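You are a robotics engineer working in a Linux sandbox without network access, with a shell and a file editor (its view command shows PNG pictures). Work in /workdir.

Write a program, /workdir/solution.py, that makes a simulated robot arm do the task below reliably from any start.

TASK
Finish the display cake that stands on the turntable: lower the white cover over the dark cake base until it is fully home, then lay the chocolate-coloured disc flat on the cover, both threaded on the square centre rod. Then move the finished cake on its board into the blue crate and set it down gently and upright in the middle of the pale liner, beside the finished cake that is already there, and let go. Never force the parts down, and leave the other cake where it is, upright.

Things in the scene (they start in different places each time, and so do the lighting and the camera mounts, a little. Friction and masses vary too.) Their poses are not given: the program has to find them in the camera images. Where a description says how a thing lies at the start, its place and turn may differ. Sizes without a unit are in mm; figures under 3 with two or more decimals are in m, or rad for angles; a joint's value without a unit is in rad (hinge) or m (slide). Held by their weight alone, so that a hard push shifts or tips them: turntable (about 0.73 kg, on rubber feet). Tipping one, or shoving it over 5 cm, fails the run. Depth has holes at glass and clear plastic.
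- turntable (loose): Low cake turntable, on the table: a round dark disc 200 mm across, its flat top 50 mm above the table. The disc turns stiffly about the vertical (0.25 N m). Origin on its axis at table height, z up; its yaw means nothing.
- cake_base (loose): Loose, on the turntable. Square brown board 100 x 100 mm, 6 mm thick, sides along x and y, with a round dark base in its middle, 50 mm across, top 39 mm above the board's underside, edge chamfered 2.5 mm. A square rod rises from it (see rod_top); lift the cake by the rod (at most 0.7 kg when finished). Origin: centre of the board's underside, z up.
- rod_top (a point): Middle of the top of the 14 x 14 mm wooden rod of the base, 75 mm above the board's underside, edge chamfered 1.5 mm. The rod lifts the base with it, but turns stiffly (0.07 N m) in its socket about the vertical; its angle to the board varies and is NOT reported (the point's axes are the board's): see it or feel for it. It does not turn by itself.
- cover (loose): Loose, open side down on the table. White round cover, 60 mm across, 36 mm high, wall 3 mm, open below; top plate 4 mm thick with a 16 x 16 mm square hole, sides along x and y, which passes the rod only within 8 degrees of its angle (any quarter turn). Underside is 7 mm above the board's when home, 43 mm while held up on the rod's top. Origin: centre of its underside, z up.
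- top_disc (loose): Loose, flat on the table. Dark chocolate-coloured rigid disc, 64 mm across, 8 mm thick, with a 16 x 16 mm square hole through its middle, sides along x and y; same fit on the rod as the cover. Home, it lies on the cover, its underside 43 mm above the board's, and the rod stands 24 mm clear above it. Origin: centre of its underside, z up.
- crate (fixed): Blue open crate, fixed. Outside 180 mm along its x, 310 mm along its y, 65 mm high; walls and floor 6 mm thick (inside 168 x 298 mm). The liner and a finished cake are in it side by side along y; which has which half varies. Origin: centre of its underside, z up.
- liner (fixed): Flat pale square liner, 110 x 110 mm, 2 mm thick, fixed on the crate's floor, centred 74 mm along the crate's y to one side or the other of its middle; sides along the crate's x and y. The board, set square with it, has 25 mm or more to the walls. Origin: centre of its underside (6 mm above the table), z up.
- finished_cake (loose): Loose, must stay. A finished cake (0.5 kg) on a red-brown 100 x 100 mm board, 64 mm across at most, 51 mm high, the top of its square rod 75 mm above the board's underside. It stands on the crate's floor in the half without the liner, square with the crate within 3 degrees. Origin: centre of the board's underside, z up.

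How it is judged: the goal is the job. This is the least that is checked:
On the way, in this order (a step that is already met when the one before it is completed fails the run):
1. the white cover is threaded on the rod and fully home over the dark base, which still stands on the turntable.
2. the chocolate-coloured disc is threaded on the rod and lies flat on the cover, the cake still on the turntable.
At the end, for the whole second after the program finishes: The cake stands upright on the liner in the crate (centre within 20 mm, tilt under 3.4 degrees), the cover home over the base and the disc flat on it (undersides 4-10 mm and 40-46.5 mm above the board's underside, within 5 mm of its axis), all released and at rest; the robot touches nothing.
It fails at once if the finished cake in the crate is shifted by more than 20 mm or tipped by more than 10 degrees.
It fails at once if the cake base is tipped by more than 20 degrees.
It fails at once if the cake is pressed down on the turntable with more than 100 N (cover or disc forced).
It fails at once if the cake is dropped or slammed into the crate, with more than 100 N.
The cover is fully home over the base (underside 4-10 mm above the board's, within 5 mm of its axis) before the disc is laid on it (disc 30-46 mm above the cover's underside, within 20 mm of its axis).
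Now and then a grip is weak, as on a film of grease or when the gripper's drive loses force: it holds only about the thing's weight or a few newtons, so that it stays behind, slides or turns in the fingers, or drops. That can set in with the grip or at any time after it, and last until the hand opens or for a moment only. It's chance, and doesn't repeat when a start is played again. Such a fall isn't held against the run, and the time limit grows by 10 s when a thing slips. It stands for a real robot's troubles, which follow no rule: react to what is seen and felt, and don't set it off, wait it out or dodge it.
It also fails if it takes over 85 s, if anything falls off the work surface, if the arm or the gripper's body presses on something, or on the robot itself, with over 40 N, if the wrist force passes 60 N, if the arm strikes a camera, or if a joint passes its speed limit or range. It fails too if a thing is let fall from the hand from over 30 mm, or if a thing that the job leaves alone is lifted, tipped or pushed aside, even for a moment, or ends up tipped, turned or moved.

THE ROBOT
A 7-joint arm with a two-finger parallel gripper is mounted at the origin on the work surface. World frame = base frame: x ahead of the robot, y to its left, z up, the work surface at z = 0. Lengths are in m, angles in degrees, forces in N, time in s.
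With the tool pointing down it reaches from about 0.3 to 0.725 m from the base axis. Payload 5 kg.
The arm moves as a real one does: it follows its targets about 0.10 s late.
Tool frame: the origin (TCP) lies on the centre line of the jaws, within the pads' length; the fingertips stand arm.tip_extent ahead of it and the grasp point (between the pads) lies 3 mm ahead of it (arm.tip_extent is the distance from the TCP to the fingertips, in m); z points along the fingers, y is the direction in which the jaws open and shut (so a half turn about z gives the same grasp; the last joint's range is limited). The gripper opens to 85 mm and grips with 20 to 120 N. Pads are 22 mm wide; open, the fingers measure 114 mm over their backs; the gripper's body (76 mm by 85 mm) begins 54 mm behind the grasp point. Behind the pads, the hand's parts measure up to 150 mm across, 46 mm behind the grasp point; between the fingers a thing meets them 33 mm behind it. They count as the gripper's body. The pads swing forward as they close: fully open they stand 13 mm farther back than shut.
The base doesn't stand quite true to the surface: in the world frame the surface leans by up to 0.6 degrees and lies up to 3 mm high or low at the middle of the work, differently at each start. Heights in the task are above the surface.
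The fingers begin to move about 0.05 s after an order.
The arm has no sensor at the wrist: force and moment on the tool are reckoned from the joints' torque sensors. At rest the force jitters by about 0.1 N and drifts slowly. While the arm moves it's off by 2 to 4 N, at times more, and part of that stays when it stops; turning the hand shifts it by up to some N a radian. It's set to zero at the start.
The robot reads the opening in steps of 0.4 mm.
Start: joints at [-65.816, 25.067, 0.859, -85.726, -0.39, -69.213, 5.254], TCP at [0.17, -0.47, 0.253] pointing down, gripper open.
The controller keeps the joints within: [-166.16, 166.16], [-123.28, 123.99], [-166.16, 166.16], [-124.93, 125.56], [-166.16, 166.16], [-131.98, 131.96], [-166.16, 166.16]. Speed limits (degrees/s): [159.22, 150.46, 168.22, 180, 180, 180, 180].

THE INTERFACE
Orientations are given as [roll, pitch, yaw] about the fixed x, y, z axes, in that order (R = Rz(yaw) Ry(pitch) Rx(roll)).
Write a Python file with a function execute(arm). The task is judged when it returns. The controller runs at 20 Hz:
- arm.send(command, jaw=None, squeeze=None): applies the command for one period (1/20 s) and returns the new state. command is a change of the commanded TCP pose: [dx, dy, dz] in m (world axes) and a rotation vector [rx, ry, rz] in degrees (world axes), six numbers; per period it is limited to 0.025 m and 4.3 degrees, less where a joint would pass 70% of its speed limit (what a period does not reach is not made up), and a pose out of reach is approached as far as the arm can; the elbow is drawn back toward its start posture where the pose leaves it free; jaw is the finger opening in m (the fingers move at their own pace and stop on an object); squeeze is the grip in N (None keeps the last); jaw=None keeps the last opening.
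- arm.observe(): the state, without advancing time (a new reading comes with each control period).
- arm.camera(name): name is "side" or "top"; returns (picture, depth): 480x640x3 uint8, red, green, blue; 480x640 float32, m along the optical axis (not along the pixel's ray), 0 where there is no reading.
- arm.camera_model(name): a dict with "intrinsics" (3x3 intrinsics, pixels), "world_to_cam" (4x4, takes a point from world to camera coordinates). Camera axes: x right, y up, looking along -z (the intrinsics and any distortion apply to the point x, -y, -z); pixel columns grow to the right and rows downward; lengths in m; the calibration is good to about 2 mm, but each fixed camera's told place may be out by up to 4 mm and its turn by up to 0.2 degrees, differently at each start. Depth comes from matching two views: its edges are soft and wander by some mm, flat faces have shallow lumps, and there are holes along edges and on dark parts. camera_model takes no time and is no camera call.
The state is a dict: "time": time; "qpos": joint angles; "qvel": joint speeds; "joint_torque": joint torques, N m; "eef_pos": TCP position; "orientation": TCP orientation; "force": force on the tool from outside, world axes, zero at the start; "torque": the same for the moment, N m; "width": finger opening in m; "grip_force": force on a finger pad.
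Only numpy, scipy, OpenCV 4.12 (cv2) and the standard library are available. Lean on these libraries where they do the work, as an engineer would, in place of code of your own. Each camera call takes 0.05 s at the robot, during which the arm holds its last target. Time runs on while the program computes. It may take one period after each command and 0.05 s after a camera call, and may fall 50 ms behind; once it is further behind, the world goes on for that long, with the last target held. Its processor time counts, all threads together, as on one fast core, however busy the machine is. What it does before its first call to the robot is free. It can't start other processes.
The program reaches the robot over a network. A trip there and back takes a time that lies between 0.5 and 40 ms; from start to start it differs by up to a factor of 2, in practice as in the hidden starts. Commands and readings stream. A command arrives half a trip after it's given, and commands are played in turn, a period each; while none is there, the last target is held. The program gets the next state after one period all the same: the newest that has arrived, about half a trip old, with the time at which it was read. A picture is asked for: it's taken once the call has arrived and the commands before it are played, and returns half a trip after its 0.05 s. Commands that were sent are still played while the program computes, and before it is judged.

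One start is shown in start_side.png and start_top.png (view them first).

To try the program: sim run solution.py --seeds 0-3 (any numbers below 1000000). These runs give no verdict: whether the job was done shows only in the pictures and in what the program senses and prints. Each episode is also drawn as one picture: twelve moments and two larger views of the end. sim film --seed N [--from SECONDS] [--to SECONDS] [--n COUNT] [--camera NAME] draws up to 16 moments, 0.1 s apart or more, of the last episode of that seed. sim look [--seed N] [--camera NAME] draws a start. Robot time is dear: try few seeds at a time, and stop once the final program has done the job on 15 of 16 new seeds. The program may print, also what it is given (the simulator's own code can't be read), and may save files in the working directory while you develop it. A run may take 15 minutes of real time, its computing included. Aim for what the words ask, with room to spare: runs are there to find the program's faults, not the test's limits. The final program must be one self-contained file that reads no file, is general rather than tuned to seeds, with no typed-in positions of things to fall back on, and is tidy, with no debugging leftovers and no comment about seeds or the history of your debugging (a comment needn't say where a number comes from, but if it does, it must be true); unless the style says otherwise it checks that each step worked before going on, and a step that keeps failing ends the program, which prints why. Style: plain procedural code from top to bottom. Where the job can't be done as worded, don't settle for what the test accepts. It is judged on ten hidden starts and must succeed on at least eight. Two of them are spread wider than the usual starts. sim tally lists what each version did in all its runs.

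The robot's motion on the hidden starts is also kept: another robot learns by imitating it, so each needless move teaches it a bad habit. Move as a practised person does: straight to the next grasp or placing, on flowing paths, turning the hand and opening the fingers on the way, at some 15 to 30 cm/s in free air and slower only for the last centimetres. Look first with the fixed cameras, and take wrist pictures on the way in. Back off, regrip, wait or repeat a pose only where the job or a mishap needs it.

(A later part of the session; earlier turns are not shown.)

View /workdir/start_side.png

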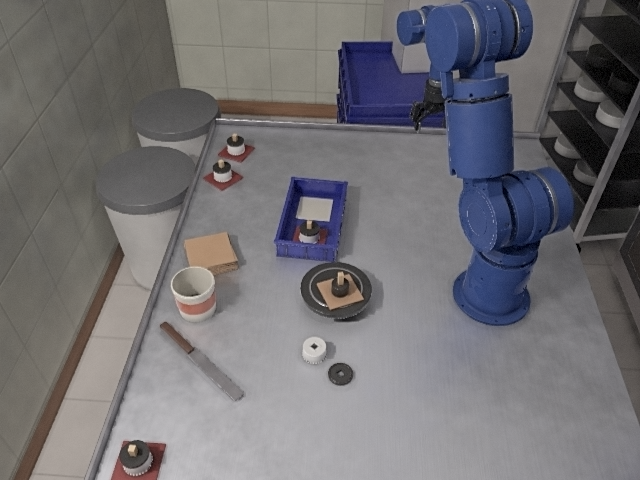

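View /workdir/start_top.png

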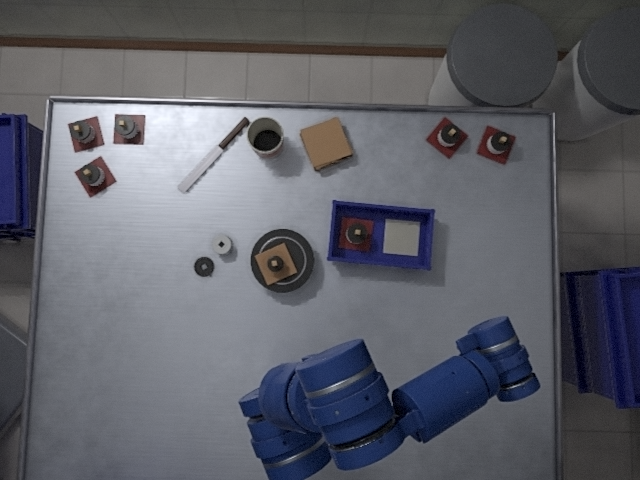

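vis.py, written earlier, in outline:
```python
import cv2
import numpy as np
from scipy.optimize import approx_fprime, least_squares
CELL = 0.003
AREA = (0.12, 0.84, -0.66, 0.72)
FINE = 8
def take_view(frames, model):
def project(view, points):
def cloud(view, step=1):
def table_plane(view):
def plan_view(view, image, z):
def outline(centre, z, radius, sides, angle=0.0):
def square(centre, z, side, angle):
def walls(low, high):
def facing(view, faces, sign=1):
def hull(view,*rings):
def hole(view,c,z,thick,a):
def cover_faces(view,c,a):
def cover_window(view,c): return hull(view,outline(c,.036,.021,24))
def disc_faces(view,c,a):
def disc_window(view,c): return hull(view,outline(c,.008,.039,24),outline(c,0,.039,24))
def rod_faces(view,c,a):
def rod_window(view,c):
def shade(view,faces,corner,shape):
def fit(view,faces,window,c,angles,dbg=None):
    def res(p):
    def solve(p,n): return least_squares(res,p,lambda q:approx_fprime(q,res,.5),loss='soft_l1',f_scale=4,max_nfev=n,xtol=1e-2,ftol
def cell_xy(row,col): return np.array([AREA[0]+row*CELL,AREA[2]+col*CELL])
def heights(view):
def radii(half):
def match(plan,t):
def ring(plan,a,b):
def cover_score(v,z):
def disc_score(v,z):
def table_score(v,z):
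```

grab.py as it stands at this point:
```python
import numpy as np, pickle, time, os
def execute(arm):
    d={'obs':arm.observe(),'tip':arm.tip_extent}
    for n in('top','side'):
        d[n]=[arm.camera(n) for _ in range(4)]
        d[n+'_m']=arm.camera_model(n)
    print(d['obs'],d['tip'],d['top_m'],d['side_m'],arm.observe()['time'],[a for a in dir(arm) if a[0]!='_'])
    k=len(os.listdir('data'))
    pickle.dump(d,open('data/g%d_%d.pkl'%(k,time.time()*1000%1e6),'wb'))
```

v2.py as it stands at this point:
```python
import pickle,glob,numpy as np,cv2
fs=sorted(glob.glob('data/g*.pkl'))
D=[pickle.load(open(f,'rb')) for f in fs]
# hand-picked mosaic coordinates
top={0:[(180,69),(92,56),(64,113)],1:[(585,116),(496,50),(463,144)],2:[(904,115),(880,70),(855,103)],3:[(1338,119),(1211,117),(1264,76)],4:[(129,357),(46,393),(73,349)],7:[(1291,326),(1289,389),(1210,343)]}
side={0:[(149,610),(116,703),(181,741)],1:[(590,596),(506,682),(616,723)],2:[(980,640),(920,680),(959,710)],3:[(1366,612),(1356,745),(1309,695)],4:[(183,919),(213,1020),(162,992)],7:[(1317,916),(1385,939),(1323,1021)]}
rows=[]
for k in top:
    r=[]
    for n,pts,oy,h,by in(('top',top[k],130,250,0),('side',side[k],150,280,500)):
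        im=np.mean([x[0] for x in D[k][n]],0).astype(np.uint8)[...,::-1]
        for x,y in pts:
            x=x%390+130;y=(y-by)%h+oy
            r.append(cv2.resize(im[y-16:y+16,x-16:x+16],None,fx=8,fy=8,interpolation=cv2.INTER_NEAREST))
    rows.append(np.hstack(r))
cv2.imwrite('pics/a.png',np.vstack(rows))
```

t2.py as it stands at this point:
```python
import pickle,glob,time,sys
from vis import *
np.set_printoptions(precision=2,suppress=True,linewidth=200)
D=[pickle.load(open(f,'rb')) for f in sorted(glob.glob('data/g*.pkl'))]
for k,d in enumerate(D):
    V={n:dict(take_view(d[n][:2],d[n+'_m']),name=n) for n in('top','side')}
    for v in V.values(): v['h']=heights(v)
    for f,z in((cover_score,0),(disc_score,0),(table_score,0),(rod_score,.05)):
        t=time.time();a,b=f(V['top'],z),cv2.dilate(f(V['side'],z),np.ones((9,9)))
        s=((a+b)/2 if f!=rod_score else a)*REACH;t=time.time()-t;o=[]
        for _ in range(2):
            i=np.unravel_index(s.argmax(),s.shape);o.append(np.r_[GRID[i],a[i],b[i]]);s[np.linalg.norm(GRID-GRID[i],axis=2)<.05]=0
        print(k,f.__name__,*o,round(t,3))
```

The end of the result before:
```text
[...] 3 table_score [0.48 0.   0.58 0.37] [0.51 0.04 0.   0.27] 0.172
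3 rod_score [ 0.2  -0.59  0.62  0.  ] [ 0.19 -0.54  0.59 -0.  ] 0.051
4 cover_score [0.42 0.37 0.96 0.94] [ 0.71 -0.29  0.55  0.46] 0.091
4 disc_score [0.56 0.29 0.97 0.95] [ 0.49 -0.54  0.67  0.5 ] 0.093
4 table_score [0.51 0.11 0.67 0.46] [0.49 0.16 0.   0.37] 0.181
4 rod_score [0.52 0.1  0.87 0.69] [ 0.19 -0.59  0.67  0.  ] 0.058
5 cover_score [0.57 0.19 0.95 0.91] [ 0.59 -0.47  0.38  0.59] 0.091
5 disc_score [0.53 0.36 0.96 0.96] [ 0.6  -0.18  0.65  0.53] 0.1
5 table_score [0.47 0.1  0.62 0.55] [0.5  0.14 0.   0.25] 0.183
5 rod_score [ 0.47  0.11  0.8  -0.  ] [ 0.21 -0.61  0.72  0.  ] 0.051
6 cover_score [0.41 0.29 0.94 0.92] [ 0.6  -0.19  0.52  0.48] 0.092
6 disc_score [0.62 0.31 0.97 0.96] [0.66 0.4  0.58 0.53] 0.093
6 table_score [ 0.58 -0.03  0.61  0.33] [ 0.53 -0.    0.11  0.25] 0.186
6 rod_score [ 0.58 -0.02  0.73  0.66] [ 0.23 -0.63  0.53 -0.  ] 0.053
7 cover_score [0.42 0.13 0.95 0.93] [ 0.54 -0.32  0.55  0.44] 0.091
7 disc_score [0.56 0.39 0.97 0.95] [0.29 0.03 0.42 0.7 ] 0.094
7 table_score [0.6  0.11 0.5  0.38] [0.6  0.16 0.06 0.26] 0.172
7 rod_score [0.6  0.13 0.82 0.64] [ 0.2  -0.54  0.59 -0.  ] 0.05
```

```bash
cd /workdir; cat > base.py <<'E'
import cv2
import numpy as np
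from scipy.optimize import approx_fprime, least_squares

# Sizes, m.
TURNTABLE_TOP = 0.050
BOARD_THICK = 0.006
ROD_TOP = 0.075
CRATE_RIM = 0.065
LINER_TOP = 0.008

# Vision.
CELL = 0.004
GRID = np.dstack(np.meshgrid(np.arange(0.10, 0.86, CELL), np.arange(-0.66, 0.72, CELL), indexing="ij"))
IN_REACH = np.abs(np.linalg.norm(GRID, axis=2) - 0.515) < 0.265
FINE = 6

# Motion.
PERIOD = 0.05
FAST = 0.30
ACCEL = 0.7
TURN_RATE = 70.0


def snap(arm, name, count=1):
    frames = [arm.camera(name) for _ in range(count)]
    model = arm.camera_model(name)
    colour = sum(frame[0].astype(np.float32) for frame in frames) / count
    return {"name": name, "colour": colour, "grey": cv2.cvtColor(colour, cv2.COLOR_RGB2GRAY),
            "depth": frames[0][1], "eye": np.linalg.inv(model["world_to_cam"])[:3, 3],
            "matrix": model["intrinsics"] @ np.diag([1.0, -1.0, -1.0]) @ model["world_to_cam"][:3]}


def project(view, points):
    image = np.asarray(points) @ view["matrix"][:, :3].T + view["matrix"][:, 3]
    return image[..., :2] / image[..., 2:]


def add_relief(view):
    rows, cols = np.mgrid[0:480:2, 0:640:2]
    depth = view["depth"][::2, ::2]
    rays = np.dstack([cols, rows, np.ones_like(cols)]) @ np.linalg.inv(view["matrix"][:, :3]).T
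    x, y, z = np.moveaxis(view["eye"] + rays * depth[..., None], 2, 0)
    table = (depth > 0) & (abs(x - 0.5) < 0.3) & (abs(y) < 0.55) & (abs(z) < 0.03)
    basis, heights = np.c_[x[table], y[table], np.ones(table.sum())][::3], z[table][::3]
    keep = np.ones(len(heights), bool)
    for _ in range(3):
        plane = np.linalg.lstsq(basis[keep], heights[keep], rcond=None)[0]
        keep = abs(basis @ plane - heights) < 0.013
    valid = (depth > 0).astype(np.float32)
    above = (z - plane[0] * x - plane[1] * y - plane[2]).astype(np.float32) * valid
    view["relief"] = cv2.resize(cv2.blur(above, (3, 3)) / np.maximum(cv2.blur(valid, (3, 3)), 1e-3), (640, 480))
    view["slope"] = plane[:2]
    view["white"] = np.median(view["colour"][::2, ::2][table][::10], axis=0)


def plan(view, layer, z):
    to_world = np.array([[0, CELL, GRID[0, 0, 0]], [CELL, 0, GRID[0, 0, 1]], [0, 0, z], [0, 0, 1]])
    return cv2.warpPerspective(view[layer], view["matrix"] @ to_world, GRID.shape[1::-1],
                               flags=cv2.INTER_LINEAR | cv2.WARP_INVERSE_MAP, borderMode=cv2.BORDER_REPLICATE)


def radii(half):
    steps = np.arange(-round(half / CELL), round(half / CELL) + 1) * CELL
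    return np.hypot(*np.meshgrid(steps, steps)).astype(np.float32)


def match(image, template):
    return np.pad(cv2.matchTemplate(image, template, cv2.TM_CCOEFF_NORMED), len(template) // 2)


def cover_score(view, z):
    grey = plan(view, "grey", z + 0.036)
    high = abs(cv2.blur(plan(view, "relief", z + 0.036), (7, 7)) - z - 0.034) < 0.016
    return match(grey, np.clip(radii(0.020) / 0.006 - 1, 0, 1)) * high * (grey < 0.8 * cv2.blur(grey, (9, 9)))


def disc_score(view, z):
    r = radii(0.042)
    low = abs(cv2.blur(plan(view, "relief", z + 0.006), (15, 15)) - z - 0.005) < 0.02
    return match(plan(view, "grey", z + 0.006), np.clip(r / 0.005 - 6, 0, 1) + np.float32(0.4) * (r < 0.008)) * low


def brown(view, z):
    red, green, blue = cv2.split(plan(view, "colour", z) / view["white"])
    return ((red > 1.35 * blue) & (green > 1.17 * blue) & (red > 0.2)).astype(np.float32)


def cake_score(view, z):
    r = radii(0.048)
    ring, core = (r > 0.036) & (r < 0.048), (r > 0.012) & (r < 0.022)
    kernel = (ring / ring.sum() - core / core.sum()).astype(np.float32)
    return cv2.filter2D(brown(view, z + BOARD_THICK), -1, kernel)


def spot(views, score, z, where=IN_REACH):
    top, side = (score(view, z) for view in views)
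    total = (top + cv2.dilate(side, np.ones((7, 7)))) / 2 * where
    best = np.unravel_index(total.argmax(), total.shape)
    near = np.abs(GRID - GRID[best]).max(axis=2) < 3.5 * CELL
    return total[best], [np.r_[GRID[best], z], np.r_[GRID[near][side[near].argmax()], z]]


def outline(centre, z, radius, sides=24, angle=0.0):
    turn = np.radians(angle + (np.arange(sides) + 0.5) * 360 / sides)
    return centre + np.stack([radius * np.cos(turn), radius * np.sin(turn), np.full(sides, z)], axis=1)


def square(centre, z, side, angle):
    return outline(centre, z, side / np.sqrt(2), 4, angle)


def hull(view, *rings):
    return cv2.convexHull(project(view, np.vstack(rings)).astype(np.float32))[:, 0]


def pad_setback(width):
    return 0.0572 - np.sqrt(0.0575 ** 2 - (width / 2 - 0.0055) ** 2)


def step(rig, pos, yaw, jaw=None, squeeze=None):
    rig["state"] = rig["arm"].send([*(pos - rig["pos"]), 0, 0, yaw - rig["yaw"]], jaw=jaw, squeeze=squeeze)
    rig["pos"], rig["yaw"] = np.array(pos), yaw
    return rig["state"]
E
cat > exp1.py <<'E'
import pickle,sys
sys.path.insert(0,'/workdir')
from base import *
import vis
def execute(arm):
    V=[snap(arm,n,2) for n in('top','side')]
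    for v in V: add_relief(v)
    P={}
    for nm,sc,z,F,W in(('cover',cover_score,0,vis.cover_faces,vis.cover_window),('disc',disc_score,0,vis.disc_faces,vis.disc_window),('rod',cake_score,.05,vis.rod_faces,vis.rod_window)):
        s,c=spot(V,sc,z)
        if nm=='rod':
            c=[c[0],c[0]]; c=[vis.fit(v,F,W,x,np.radians(np.arange(0,90,15)))[0] for v,x in zip(V,c)]
        o=[vis.fit(v,F,W,x,np.radians(np.arange(0,90,15))) for v,x in zip(V,c)]
        print(nm,s,o); P[nm]=((o[0][0]+o[1][0])/2,o[0][1])
    s=arm.observe();rig={'arm':arm,'pos':s['eef_pos'].copy(),'yaw':s['orientation'][2],'state':s}
    log=[];pics={}
    def st(p,y,tag,jaw=None,sq=None):
        s=step(rig,p,y,jaw,sq);log.append((tag,p.copy(),y,s));return s
    def mv(p,y=None,v=.2,jaw=None,tag='mv'):
        p=np.array(p);y=rig['yaw'] if y is None else y
        p0,y0=rig['pos'],rig['yaw'];n=int(max(np.linalg.norm(p-p0)/v,abs(y-y0)/45,.2)/.05)+2
        for i in range(1,n+1):
            u=i/n;u=u*u*(3-2*u);st(p0+u*(p-p0),y0+u*(y-y0),tag,jaw)
    def wait(n,tag='w',jaw=None,sq=None):
        for _ in range(n):st(rig['pos'],rig['yaw'],tag,jaw,sq)
    def pic(k): pics[k]=([snap(arm,n) for n in('top','side')],rig['state'])
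    def touch(zmin,v,F,tag):
        f0=rig['state']['force'][2]
        while rig['pos'][2]>zmin:
            s=st(rig['pos']-[0,0,v*.05],rig['yaw'],tag)
            if s['force'][2]-f0>F: return True
        return False
    c,ca=P['cover'];r,ra=P['rod'];d,da=P['disc']
    D=(ra-ca+45)%90-45
    y1=90-D
    mv([.45,0,.25],10);mv([*c[:2],.12],y1);mv([*c[:2],.038],v=.1);wait(14,'close',.0,40);pic('grasp')
    mv([*c[:2],.18]);mv([*r[:2],.175],90);wait(6);pic('hover')
    zt=.038+.093
    # pressing at offsets with the cover raised on the rod's top
    mv([*r[:2],zt+.008]);wait(6);pic('hover2')
    for k,(dx,dy,a) in enumerate([(6,0,0),(-6,0,0),(0,6,0),(0,-6,0),(3,0,0),(-3,0,0),(0,3,0),(0,-3,0),(0,0,0),(0,0,15),(0,0,-15),(0,0,35)]):
        mv([r[0]+dx*1e-3,r[1]+dy*1e-3,zt+.007],90+a);wait(4,'pre%d'%k)
        touch(zt-.010,.012,5,'t%d'%k);wait(8,'post%d'%k)
        mv([*rig['pos'][:2],zt+.007])
    pic('after')
    mv([*r[:2],.18]);mv([*c[:2],.18],y1);mv([*c[:2],.039]);wait(8,'open',.085);mv([*c[:2],.12])
    mv([*d[:2],.12],90,jaw=.078);mv([*d[:2],.025]);wait(4,'pre20');touch(0,.012,4,'t20');wait(8,'post20')
    mv(rig['pos']+[0,0,.0055]);wait(10,'close2',0.,40);pic('dgrasp');z=rig['pos'][2]
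    mv([*d[:2],z+.14]);mv([*r[:2],z+.132]);wait(5);pic('dhover')
    pickle.dump((P,V,log,pics),open('/workdir/data/exp1.pkl','wb'))
E
sim run exp1.py --seeds 0; ls pics
```

```text
seed 0: stopped at 46.86 s: the force at the wrist passed 60 N (46.86 s, 0.68 s of it while the program computed)
  peaks (forces smoothed over 0.04 s; joint_speed as a share of its limit): {'wrist_N': 60.16, 'joint_speed': 0.3}
  printed:
    cover 0.92925745 [(array([0.68215632, 0.19525131, 0.        ]), np.float64(55.023982281790126), np.float64(5.205371799505747), np.float64(2.1774656768800775)), (array([0.67942292, 0.19487476, 0.        ]), np.float64(58.301885895555074), np.float64(7.550067368673016), np.float64(3.177259909875687))]
    disc 0.9573766 [(array([0.38369237, 0.29580896, 0.        ]), np.float64(56.87151586664814), np.float64(8.5786467235852), np.float64(3.6655021550774918)), (array([0.38184292, 0.29479768, 0.        ]), np.float64(61.71124064958686), np.float64(11.05335526008122), np.float64(3.4880883315479783))]
    rod 0.5567455 [(array([ 0.47050464, -0.0846721 ,  0.05      ]), np.float64(10.568857470774427), np.float64(8.009136571638003), np.float64(2.6216982088411522)), (array([ 0.47097159, -0.08346862,  0.05      ]), np.float64(17.31598602363405), np.float64(12.141712858668487), np.float64(2.2551624469863825))]
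seed 0 drawn, picture: /workdir/pics/film_9_0.png
1 run
a.png
b.png
film_9_0.png
```

View /workdir/pics/film_9_0.png

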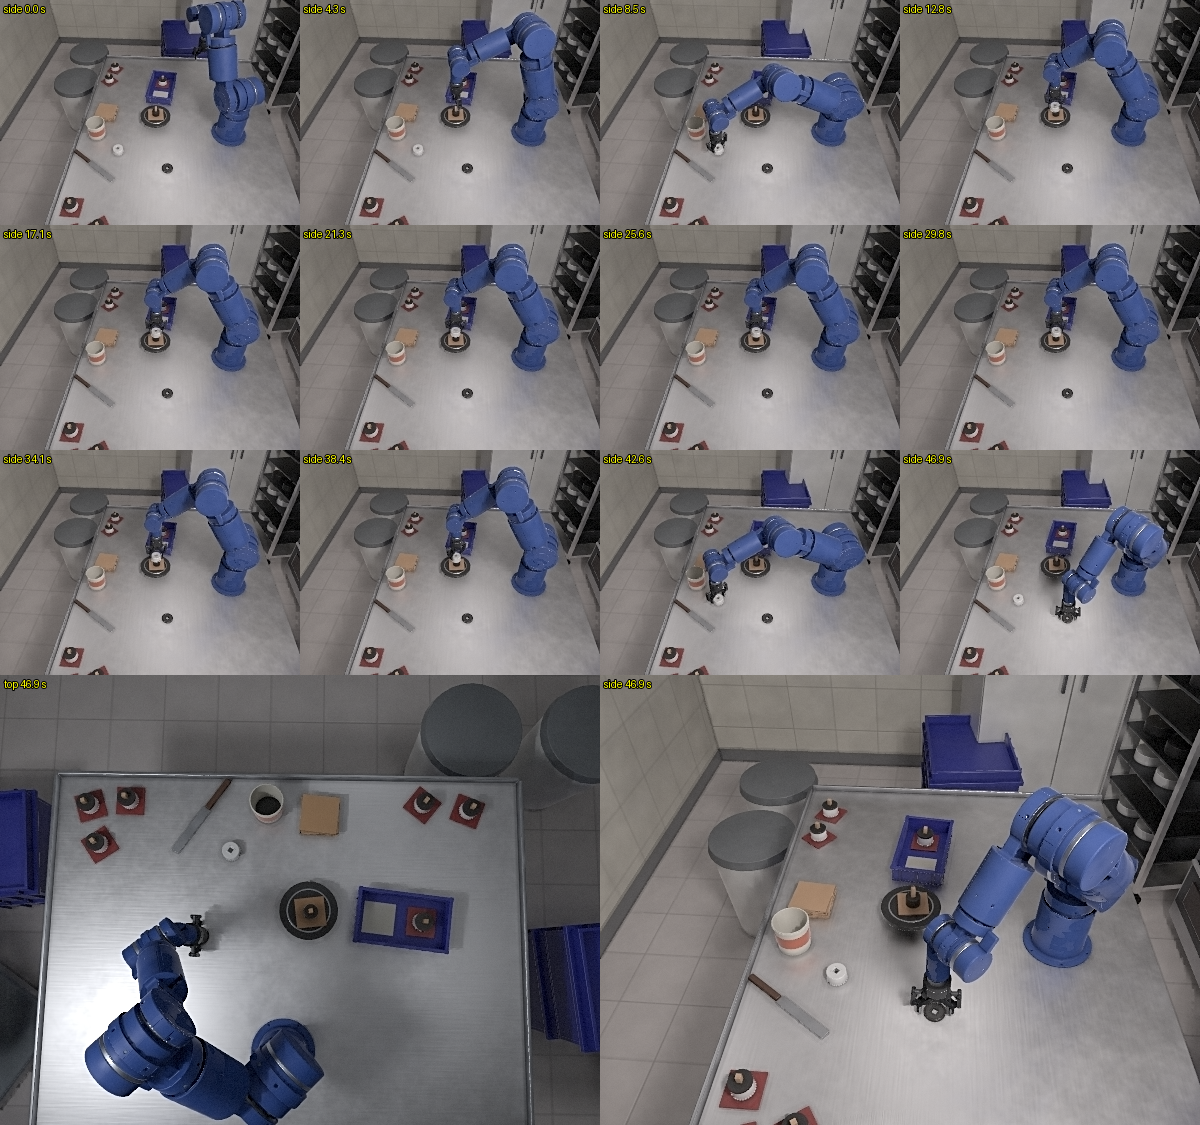

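```bash
cd /workdir; python3 - <<'E'
s=open('exp1.py').read()
s=s.replace("    mv([*d[:2],.12],90,jaw=.078)","    pickle.dump((P,V,log,pics),open('/workdir/data/exp1.pkl','wb'))\n    mv([*d[:2],.12],90,jaw=.078)")
s=s.replace("touch(0,.012,4,'t20');wait(8,'post20')","touch(0,.006,4,'t20');st(rig['pos']+[0,0,.001],90,'post20');wait(8,'post20')")
s=s.replace("mv([*d[:2],.025])","mv([*d[:2],.020])")
open('exp1.py','w').write(s)
E
sim run exp1.py --seeds 0 | grep -v array
cat > a1.py <<'E'
import pickle,numpy as np,cv2
from base import *
np.set_printoptions(precision=2,suppress=True,linewidth=220)
P,V,log,pics=pickle.load(open('data/exp1.pkl','rb'))
r=P['rod'][0]
for k in list(range(12))+[20]:
    L=[l for l in log if l[0] in('pre%d'%k,'t%d'%k,'post%d'%k)]
    if not L: continue
    n=[l[0][0] for l in L].count('t');print('--',k,(L[0][1]-r)[:2]*1000,L[0][2])
    for i,l in enumerate(L):
        if i in(3,7,10) or n-1<i<n+7 or i==len(L)-1 or (k in(8,20) and i%2):
            s=l[3];print(l[0],'%.2f'%(l[1][2]*1000),(s['eef_pos']-l[1])*1000,s['force'],s['torque']*1000,'%.1f'%(s['width']*1000))
for l in log:
    if l[0] in('close','close2','open'): s=l[3];print(l[0],round(s['width']*1000,1),round(s['grip_force'],1),s['force'],(s['eef_pos']-l[1])*1000)
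rows=[]
for k,(vs,s) in pics.items():
    c=[]
    for v in vs:
        u=project(v,s['eef_pos']-[0,0,.02]).astype(int);c.append(cv2.resize(v['colour'][u[1]-40:u[1]+40,u[0]-35:u[0]+35,::-1].astype(np.uint8),None,fx=4,fy=4,interpolation=0))
    rows.append(np.vstack(c))
cv2.imwrite('pics/a.png',np.hstack(rows))
E
python3 a1.py
```

View /workdir/pics/a.png

```text
seed 0: stopped at 47.19 s: the force at the wrist passed 60 N (47.19 s, 0.89 s of it while the program computed)
  peaks (forces smoothed over 0.04 s; joint_speed as a share of its limit): {'wrist_N': 60.34, 'joint_speed': 0.3}
  printed:
seed 0 drawn, picture: /workdir/pics/film_10_0.png
1 run
-- 0 [6. 0.] 90.0
pre0 138.00 [ 1.61  0.03 -0.14] [-2.4  -7.45 -2.18] [-1287.42   382.38   368.26] 58.6
t0 135.60 [ 0.96 -0.35  2.24] [-2.3  -7.28 -1.95] [-1250.71   340.56   365.48] 58.6
t0 133.80 [ 0.8  -0.15  3.1 ] [-2.03 -7.56 -1.7 ] [-1284.95   316.4    375.77] 58.6
t0 129.00 [ 0.07 -0.28  1.95] [-3.41 -8.11 -1.49] [-1383.21   567.45   416.14] 58.6
t0 128.40 [ 0.15 -0.29  1.95] [-3.66 -7.78 -1.35] [-1335.63   598.8    416.2 ] 58.6
t0 127.80 [ 0.2  -0.29  1.94] [-3.69 -7.75 -1.33] [-1324.82   619.1    408.63] 58.6
t0 127.20 [ 0.19 -0.35  1.98] [-4.56 -6.9  10.  ] [-1183.9    861.03   403.96] 58.6
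post0 127.20 [ 0.29 -0.42  1.66] [-5.88 -5.81 20.17] [-960.14 1177.52  393.75] 58.6
post0 127.20 [ 0.31 -0.48  1.5 ] [-6.85 -5.34 23.19] [-909.01 1385.78  404.26] 58.6
post0 127.20 [ 0.38 -0.46  1.49] [-7.33 -5.24 23.15] [-870.32 1475.38  401.63] 58.6
post0 127.20 [ 0.5  -0.52  1.44] [-8.98 -4.87 25.29] [-809.19 1773.61  396.64] 58.6
-- 1 [-6.  0.] 90.0
pre1 138.00 [-0.47 -0.53  0.88] [-3.75 -8.83 -2.72] [-1482.39   557.03   441.58] 58.6
t1 135.60 [ 0.63 -1.43  3.43] [-3.67 -8.44 -2.48] [-1444.89   564.44   432.67] 58.6
t1 133.80 [ 2.14 -0.65  5.  ] [-3.75 -8.36 -1.71] [-1453.47   634.69   434.92] 58.6
t1 129.00 [ 0.16 -0.29  1.85] [-4.22 -8.97 -1.73] [-1526.14   702.23   468.88] 58.6
t1 128.40 [ 0.13 -0.31  1.84] [-4.26 -9.22 -2.05] [-1562.41   677.72   488.43] 58.6
t1 127.80 [ 0.13 -0.36  1.9 ] [-3.94 -9.24 -1.81] [-1555.69   645.26   474.59] 58.6
t1 127.20 [ 0.19 -0.39  1.97] [-3.89 -8.53  7.27] [-1434.15   553.67   468.72] 58.6
post1 127.20 [ 0.37 -0.43  1.67] [-5.77 -7.46 19.39] [-1263.1    762.54   461.59] 58.6
post1 127.20 [ 0.47 -0.44  1.52] [-6.58 -7.2  24.18] [-1216.23   858.09   463.03] 58.6
post1 127.20 [ 0.51 -0.46  1.5 ] [-7.21 -7.02 24.03] [-1194.89   947.92   464.12] 58.6
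post1 127.20 [ 0.55 -0.47  1.5 ] [-7.7  -6.93 24.02] [-1166.16  1038.58   456.3 ] 58.6
-- 2 [0. 6.] 90.0
pre2 138.00 [-0.34 -1.49  0.55] [-4.06 -7.64 -2.56] [-1318.06   620.81   401.17] 58.6
t2 135.60 [0.14 0.05 2.71] [-3.62 -8.26 -2.39] [-1418.46   554.42   433.83] 58.6
t2 133.80 [0.18 0.1  4.48] [-3.64 -8.31 -2.41] [-1412.38   564.43   437.78] 58.6
t2 129.00 [0.47 0.44 2.21] [-4.33 -9.42 -3.67] [-1624.42   623.61   490.01] 58.6
t2 128.40 [0.38 0.45 2.01] [-4.37 -9.57 -3.72] [-1667.36   624.2    500.77] 58.6
t2 127.80 [0.4  0.46 1.96] [-4.52 -9.2  -3.4 ] [-1602.47   664.66   494.08] 58.6
t2 127.20 [0.46 0.48 2.01] [-5.12 -9.32  2.58] [-1677.54   780.08   474.75] 58.6
post2 127.20 [0.58 0.41 1.62] [-6.31 -9.56 11.78] [-1854.11   970.12   453.42] 58.6
post2 127.20 [0.64 0.38 1.4 ] [-7.18 -9.6  15.48] [-1889.18  1123.82   429.81] 58.6
post2 127.20 [0.7  0.38 1.38] [-7.53 -9.58 15.77] [-1897.41  1170.43   434.18] 58.6
post2 127.20 [0.74 0.38 1.35] [-7.72 -9.59 15.59] [-1876.12  1220.28   429.95] 58.6
-- 3 [ 0. -6.] 90.0
pre3 138.00 [-0.44 -1.36 -0.55] [-3.42 -8.05 -2.47] [-1407.     521.54   440.44] 58.6
t3 135.60 [-0.51 -1.37  1.85] [-3.37 -8.33 -2.45] [-1433.88   527.21   429.58] 58.6
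t3 133.80 [-0.53 -1.36  3.66] [-3.54 -8.3  -2.44] [-1423.69   529.26   431.59] 58.6
t3 129.00 [ 1.07 -1.37  3.86] [-3.27 -8.   -1.28] [-1349.83   559.72   407.55] 58.6
t3 128.40 [ 0.67 -0.78  2.98] [-3.31 -7.63 -1.27] [-1283.1    545.76   394.66] 58.6
t3 127.80 [ 0.59 -0.23  2.4 ] [-3.14 -7.64 -1.19] [-1327.87   522.71   406.56] 58.6
t3 127.20 [0.58 0.03 2.08] [-3.74 -7.94  4.4 ] [-1315.55   622.42   420.49] 58.6
post3 127.20 [0.64 0.04 1.55] [-5.19 -6.97 18.66] [-1026.1    888.39   417.65] 58.6
post3 127.20 [0.74 0.04 1.42] [-6.04 -6.64 23.14] [-929.82 1053.49  432.39] 58.6
post3 127.20 [0.79 0.05 1.42] [-6.46 -6.48 23.11] [-904.28 1130.54  431.64] 58.6
post3 127.20 [0.81 0.07 1.39] [-6.84 -6.37 23.15] [-886.95 1198.32  430.77] 58.6
-- 4 [3. 0.] 90.0
pre4 138.00 [ 0.08  0.79 -0.43] [-3.95 -7.76 -1.63] [-1335.36   647.31   422.41] 58.6
t4 135.60 [0.06 0.73 2.21] [-3.89 -7.76 -1.51] [-1326.86   639.92   406.76] 58.6
t4 133.80 [0.08 0.76 4.  ] [-3.88 -7.66 -1.44] [-1317.87   643.     417.21] 58.6
t4 127.80 [0.58 0.49 2.13] [-3.28 -7.22 -1.43] [-1236.85   539.05   375.38] 58.6
t4 127.20 [0.53 0.48 1.99] [-3.41 -7.14 -1.43] [-1205.48   566.53   382.18] 58.6
t4 126.60 [0.52 0.46 1.99] [-4.13 -6.16  1.43] [-1030.24   700.28   370.42] 58.6
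t4 126.00 [0.43 0.48 2.1 ] [-5.5  -4.55  7.38] [-747.56  994.54  351.16] 58.6
post4 126.00 [0.34 0.39 1.65] [-6.13 -3.86 10.8 ] [-619.45 1124.03  341.89] 58.6
post4 126.00 [0.39 0.21 1.15] [-4.11 -6.6  -1.26] [-1126.42   669.71   369.49] 58.6
post4 126.00 [ 0.31 -0.03  0.76] [-3.7  -6.26 -1.33] [-1065.58   616.81   379.35] 58.6
post4 126.00 [ 0.13 -0.44  0.48] [-3.69 -5.93 -1.26] [-1008.93   614.05   358.72] 58.6
-- 5 [-3.  0.] 90.0
pre5 138.00 [0.12 0.37 0.66] [-3.85 -7.57 -1.58] [-1298.48   631.18   401.62] 58.6
t5 135.60 [ 0.15 -0.96  3.04] [-3.68 -7.47 -1.37] [-1262.7    613.48   406.26] 58.6
t5 133.80 [ 0.4  -1.29  4.08] [-3.57 -7.69 -1.53] [-1326.88   599.07   406.36] 58.6
t5 129.00 [ 0.15 -0.14  1.94] [-3.99 -7.99 -2.28] [-1377.43   609.75   427.94] 58.6
t5 128.40 [ 0.12 -0.11  1.8 ] [-3.51 -7.9  -2.62] [-1368.27   527.58   420.83] 58.6
t5 127.80 [ 0.16 -0.1   1.76] [-3.37 -8.07 -2.5 ] [-1392.96   504.18   419.48] 58.6
t5 127.20 [ 0.21 -0.14  1.84] [-3.79 -7.68  4.77] [-1326.91   527.1    419.27] 58.6
post5 127.20 [ 0.38 -0.19  1.47] [-4.92 -7.53 11.63] [-1300.6    697.49   432.98] 58.6
post5 127.20 [ 0.47 -0.16  1.23] [-5.44 -7.23 14.9 ] [-1256.82   755.27   422.71] 58.6
post5 127.20 [ 0.49 -0.2   1.16] [-5.83 -7.36 14.87] [-1271.34   826.59   425.76] 58.6
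post5 127.20 [ 0.53 -0.2   1.13] [-6.06 -7.41 13.86] [-1273.71   886.09   440.39] 58.6
-- 6 [0. 3.] 90.0
pre6 138.00 [-0.57 -0.71 -0.25] [-4.01 -8.17 -2.92] [-1407.65   580.25   432.48] 58.6
t6 135.60 [-0.67 -0.7   2.16] [-3.78 -8.4  -2.74] [-1435.71   558.18   441.34] 58.6
t6 133.80 [-0.68 -0.7   3.96] [-3.75 -8.34 -2.68] [-1440.55   560.89   440.14] 58.6
t6 128.40 [0.79 0.18 2.65] [-3.48 -8.5  -1.39] [-1428.97   587.15   435.77] 58.6
t6 127.80 [0.55 0.16 2.21] [-3.72 -8.69 -1.45] [-1467.49   612.95   452.33] 58.6
t6 127.20 [0.45 0.16 2.02] [-3.71 -8.63  1.02] [-1509.43   628.24   451.29] 58.6
t6 126.60 [0.55 0.11 2.09] [-4.56 -8.89  8.31] [-1641.34   740.62   437.55] 58.6
post6 126.60 [0.71 0.09 1.73] [-5.73 -9.24 14.02] [-1743.64   948.18   423.99] 58.6
post6 126.60 [ 0.77 -0.    1.52] [-6.58 -9.38 16.83] [-1804.77  1092.17   417.53] 58.6
post6 126.60 [0.78 0.02 1.44] [-6.89 -9.37 16.77] [-1805.26  1147.87   421.93] 58.6
post6 126.60 [0.82 0.04 1.43] [-7.   -9.33 16.37] [-1805.56  1161.99   425.65] 58.6
-- 7 [ 0. -3.] 90.0
pre7 138.00 [-0.27 -0.57 -0.36] [-2.79 -7.54 -2.09] [-1286.68   427.2    389.54] 58.6
t7 135.60 [-0.17 -0.59  2.27] [-2.89 -7.5  -2.02] [-1276.44   449.19   382.51] 58.6
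t7 133.80 [-0.16 -0.59  4.09] [-3.05 -7.45 -2.01] [-1280.04   462.89   382.7 ] 58.6
t7 129.00 [ 0.93 -0.87  3.13] [-3.8  -7.86 -2.25] [-1337.08   596.1    409.91] 58.6
t7 128.40 [ 0.5  -0.82  2.54] [-3.75 -7.64 -1.85] [-1317.82   600.75   396.85] 58.6
t7 127.80 [ 0.33 -0.86  2.22] [-3.37 -7.9  -1.63] [-1347.01   535.62   402.16] 58.6
t7 127.20 [ 0.31 -0.89  2.1 ] [-3.49 -7.42  2.96] [-1234.92   583.57   410.35] 58.6
post7 127.20 [ 0.38 -0.89  1.63] [-4.59 -6.29 12.31] [-987.2   777.7   404.44] 58.6
post7 127.20 [ 0.44 -0.91  1.42] [-5.24 -6.09 15.87] [-915.47  908.91  419.01] 58.6
post7 127.20 [ 0.45 -0.9   1.36] [-5.58 -6.08 15.56] [-933.89  983.12  427.04] 58.6
post7 127.20 [ 0.55 -0.93  1.4 ] [-5.73 -6.   15.49] [-910.58  999.49  419.26] 58.6
-- 8 [0. 0.] 90.0
pre8 138.00 [-0.67 -2.29 -0.48] [-3.44 -8.4  -2.22] [-1467.84   526.23   447.84] 58.6
pre8 138.00 [-0.64 -1.3  -0.23] [-3.84 -8.32 -2.51] [-1454.68   594.14   443.91] 58.6
t8 136.80 [-0.62 -0.82  1.  ] [-3.41 -8.38 -2.73] [-1449.33   510.56   440.9 ] 58.6
t8 135.60 [-0.58 -0.66  2.21] [-3.56 -8.22 -2.5 ] [-1412.32   524.52   437.26] 58.6
t8 134.40 [-0.57 -0.58  3.41] [-3.59 -8.11 -2.56] [-1398.01   541.97   430.08] 58.6
t8 133.80 [-0.54 -0.56  4.02] [-3.58 -8.17 -2.55] [-1401.31   542.99   438.91] 58.6
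t8 133.20 [-0.19 -0.58  4.61] [-3.84 -8.07 -2.68] [-1399.83   558.85   424.91] 58.6
t8 132.00 [ 1.82 -0.76  5.7 ] [-3.39 -8.58 -2.01] [-1464.01   533.27   436.24] 58.6
t8 130.80 [ 2.8  -0.76  5.53] [-3.38 -8.1  -1.98] [-1373.37   527.7    406.57] 58.6
t8 129.60 [ 2.97 -0.22  4.21] [-2.76 -8.07 -1.63] [-1389.16   473.61   417.64] 58.6
t8 128.40 [ 1.49 -0.02  2.67] [-2.62 -7.95 -2.11] [-1373.91   407.81   404.33] 58.6
t8 127.20 [ 0.71 -0.02  2.01] [-2.3  -8.02 -1.86] [-1377.66   353.05   403.29] 58.6
t8 126.00 [ 0.67 -0.04  1.99] [-2.27 -8.18 -1.49] [-1389.9    375.34   406.98] 58.6
t8 124.80 [ 0.6  -0.08  1.98] [-2.41 -7.99 -1.34] [-1367.99   395.41   416.3 ] 58.6
t8 123.60 [ 0.46 -0.1   1.88] [-2.64 -8.01 -1.14] [-1366.5    447.05   403.17] 58.6
t8 122.40 [ 0.38 -0.07  1.76] [-2.72 -8.37 -0.62] [-1390.08   486.2    423.49] 58.6
t8 121.80 [0.36 0.2  1.7 ] [-3.07 -8.05 -0.62] [-1359.34   525.8    417.77] 58.6
t8 121.20 [0.35 0.24 1.68] [-2.86 -8.31 -0.78] [-1399.94   491.99   422.23] 58.6
t8 120.60 [0.32 0.21 1.66] [-2.88 -8.36 -0.99] [-1435.52   485.95   425.29] 58.6
post8 120.60 [0.33 0.23 1.08] [-3.03 -8.21 -0.7 ] [-1393.26   528.47   429.27] 58.6
post8 120.60 [0.22 0.26 0.56] [-2.7  -8.34 -0.71] [-1393.24   481.71   422.76] 58.6
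post8 120.60 [0.11 0.29 0.27] [-2.72 -8.2  -0.91] [-1402.24   478.6    424.74] 58.6
post8 120.60 [0.16 0.32 0.19] [-2.65 -8.28 -0.9 ] [-1412.5    447.39   419.71] 58.6
post8 120.60 [0.17 0.32 0.2 ] [-2.58 -8.3  -0.97] [-1412.17   438.67   425.72] 58.6
post8 120.60 [0.18 0.36 0.19] [-2.56 -8.34 -0.96] [-1413.12   437.12   433.2 ] 58.6
-- 9 [0. 0.] 105.0
pre9 138.00 [2.46 1.29 1.87] [-2.89 -8.14 -1.22] [-1377.33   484.94   391.7 ] 58.6
t9 135.60 [1.01 1.39 3.58] [-2.62 -8.37 -1.6 ] [-1415.87   425.09   405.79] 58.6
t9 133.80 [0.71 1.45 4.8 ] [-2.55 -8.27 -1.02] [-1437.41   442.41   413.9 ] 58.6
t9 129.00 [-0.29 -2.12  1.85] [-3.79 -8.12  0.02] [-1387.2    699.95   397.58] 58.6
t9 128.40 [-0.14 -1.62  1.85] [-3.46 -8.1  -0.38] [-1394.69   638.49   389.51] 58.6
t9 127.80 [ 0.   -1.16  1.87] [-3.45 -8.28 -0.11] [-1403.64   638.82   409.06] 58.6
t9 127.20 [ 0.06 -0.9   1.94] [-4.26 -9.44  7.17] [-1642.09   829.69   411.94] 58.6
post9 127.20 [ 0.12 -0.96  1.58] [-5.1  -8.85 15.6 ] [-1542.43  1049.78   404.04] 58.6
post9 127.20 [ 0.07 -1.07  1.35] [-4.94 -7.89 20.8 ] [-1371.88  1073.35   392.55] 58.6
post9 127.20 [ 0.04 -1.07  1.21] [-4.74 -7.34 22.12] [-1279.2   1043.95   382.9 ] 58.6
post9 127.20 [-0.12 -1.06  1.2 ] [-3.03 -7.91 21.83] [-1385.12   725.43   396.12] 58.6
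-- 10 [0. 0.] 75.0
pre10 138.00 [ 0.07 -0.87  2.14] [-4.38 -7.   -0.63] [-1173.23   758.68   391.95] 58.6
t10 135.60 [0.07 0.11 3.21] [-3.8  -7.05 -0.89] [-1187.27   657.11   378.04] 58.6
t10 133.80 [0.42 0.7  2.96] [-4.36 -7.11 -1.04] [-1214.32   739.9    414.37] 58.6
t10 128.40 [ 0.2  -0.22  1.96] [-4.62 -7.69 -1.27] [-1303.58   770.92   445.32] 58.6
t10 127.80 [ 0.19 -0.25  1.89] [-4.68 -7.78 -1.3 ] [-1320.85   786.56   441.9 ] 58.6
t10 127.20 [ 0.19 -0.28  1.9 ] [-5.28 -7.55  4.15] [-1286.55   953.     453.32] 58.6
t10 126.60 [ 0.24 -0.34  2.04] [-6.51 -6.7  11.55] [-1127.62  1238.26   454.01] 58.6
post10 126.60 [ 0.31 -0.44  1.71] [-7.51 -6.04 18.16] [-1003.22  1477.8    434.34] 58.6
post10 126.60 [ 0.31 -0.47  1.46] [-7.97 -5.43 21.43] [-912.16 1596.92  433.42] 58.6
post10 126.60 [ 0.31 -0.5   1.3 ] [-8.32 -5.24 23.71] [-861.31 1687.03  435.64] 58.6
post10 126.60 [ 0.31 -0.57  0.84] [-8.79 -4.04 34.33] [-664.29 1881.74  395.93] 58.6
-- 11 [0. 0.] 125.0
pre11 138.00 [ 1.02 -0.1   0.28] [-1.17 -8.97 -1.12] [-1535.16   217.06   393.24] 58.6
t11 135.60 [ 0.73 -1.02  3.16] [-1.24 -9.51 -1.38] [-1615.83   192.9    411.39] 58.6
t11 133.80 [ 1.07 -0.9   4.98] [-0.59 -9.53 -1.21] [-1628.52    94.99   420.52] 58.6
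t11 129.00 [-0.73 -0.28  1.38] [-0.5  -8.75 -1.56] [-1484.51    73.72   399.69] 58.6
t11 128.40 [-0.75 -0.3   1.38] [-0.35 -8.73 -1.55] [-1492.7     41.82   405.69] 58.6
t11 127.80 [-0.76 -0.26  1.45] [-0.8  -8.86  3.34] [-1520.72   157.5    403.6 ] 58.6
t11 127.20 [-0.81 -0.32  1.58] [-1.39 -8.2  14.07] [-1413.28   340.32   389.76] 58.6
post11 127.20 [-0.84 -0.46  1.21] [-1.6  -7.12 23.47] [-1249.01   433.22   390.65] 58.6
post11 127.20 [-0.93 -0.49  0.94] [-0.99 -6.15 29.09] [-1107.99   370.56   379.54] 58.6
post11 127.20 [-1.01 -0.5   0.81] [-0.77 -6.03 30.41] [-1083.18   294.34   371.67] 58.6
post11 127.20 [-0.81 -0.44  0.92] [-2.47 -6.04 26.92] [-1076.26   614.67   349.31] 58.6
close 85.3 0.0 [ 1.19 -7.72 -1.36] [-1.23 -0.67  0.2 ]
close 81.0 0.0 [ 1.17 -7.59 -1.17] [-1.87 -0.69 -1.2 ]
close 74.3 0.0 [ 1.19 -7.42 -1.25] [-2.49 -0.65 -1.71]
close 67.6 0.0 [ 1.08 -7.29 -1.52] [-2.93 -0.56 -1.73]
close 60.1 0.3 [ 1.86 -6.81 -0.65] [-2.59 -0.39 -1.28]
close 58.6 43.1 [ 1.33 -7.45 -3.62] [-1.82 -0.34 -0.49]
close 58.6 43.0 [ 1.16 -7.65 -2.97] [-1.13 -0.3   0.29]
close 58.6 43.0 [ 1.07 -7.88 -2.34] [-0.69 -0.34  0.75]
close 58.6 43.0 [ 1.21 -7.57 -2.11] [-0.5  -0.4   0.91]
close 58.6 43.0 [ 1.28 -7.49 -2.03] [-0.42 -0.42  0.89]
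close 58.6 43.0 [ 1.23 -7.53 -1.95] [-0.47 -0.49  0.69]
close 58.6 43.0 [ 1.28 -7.68 -1.97] [-0.24 -0.35  0.54]
close 58.6 43.0 [ 1.05 -7.75 -1.8 ] [ 0.03 -0.2   0.41]
close 58.6 43.0 [ 0.94 -7.79 -1.78] [ 0.01 -0.16  0.33]
open 58.6 43.6 [ 0.02 -8.71 -2.13] [-0.81  0.33  3.8 ]
open 63.3 0.0 [ 0.2  -8.3  -1.08] [-1.01  0.23  0.86]
open 70.3 0.0 [ 0.36 -8.29 -1.  ] [-0.76  0.14  0.21]
open 77.0 0.0 [ 0.45 -8.36 -0.74] [-0.35 -0.08  0.27]
open 83.3 0.0 [ 0.46 -8.02 -0.42] [-0.2  -0.16  0.29]
open 84.9 0.0 [ 0.52 -8.1  -0.24] [-0.13 -0.21  0.29]
open 84.9 0.0 [ 0.43 -8.2  -0.28] [-0.09 -0.2   0.31]
open 84.9 0.0 [ 0.42 -8.1  -0.31] [-0.09 -0.18  0.33]
```

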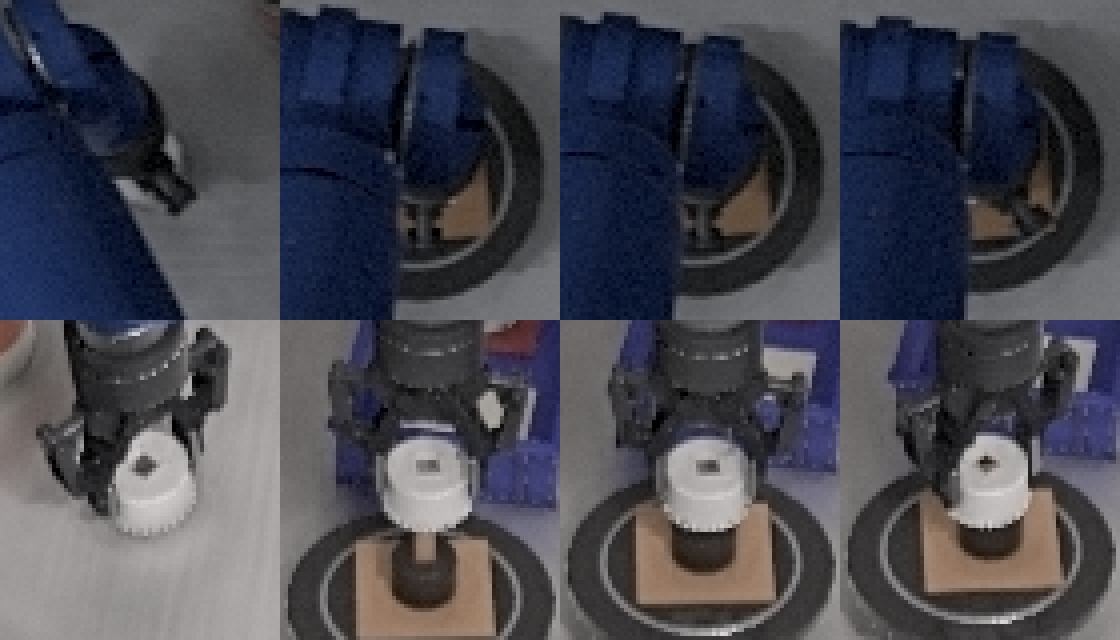

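```bash
cd /workdir; sed -i 's/range(4)/range(2)/; /print(/d' grab.py; sim run grab.py --seeds 100-123 | tail -1
cat > v3.py <<'E'
import pickle,glob,numpy as np,cv2
D=[pickle.load(open(f,'rb')) for f in sorted(glob.glob('data/g*.pkl'))]
D=[d for d in D if len(d['top'])==2]
cv2.imwrite('pics/a.png',np.vstack([np.hstack([d['top'][0][0][120:350,120:520,::-1] for d in D[i:i+4]]) for i in range(0,24,4)]))
E
python3 v3.py
```

View /workdir/pics/a.png

```text
24 run
```

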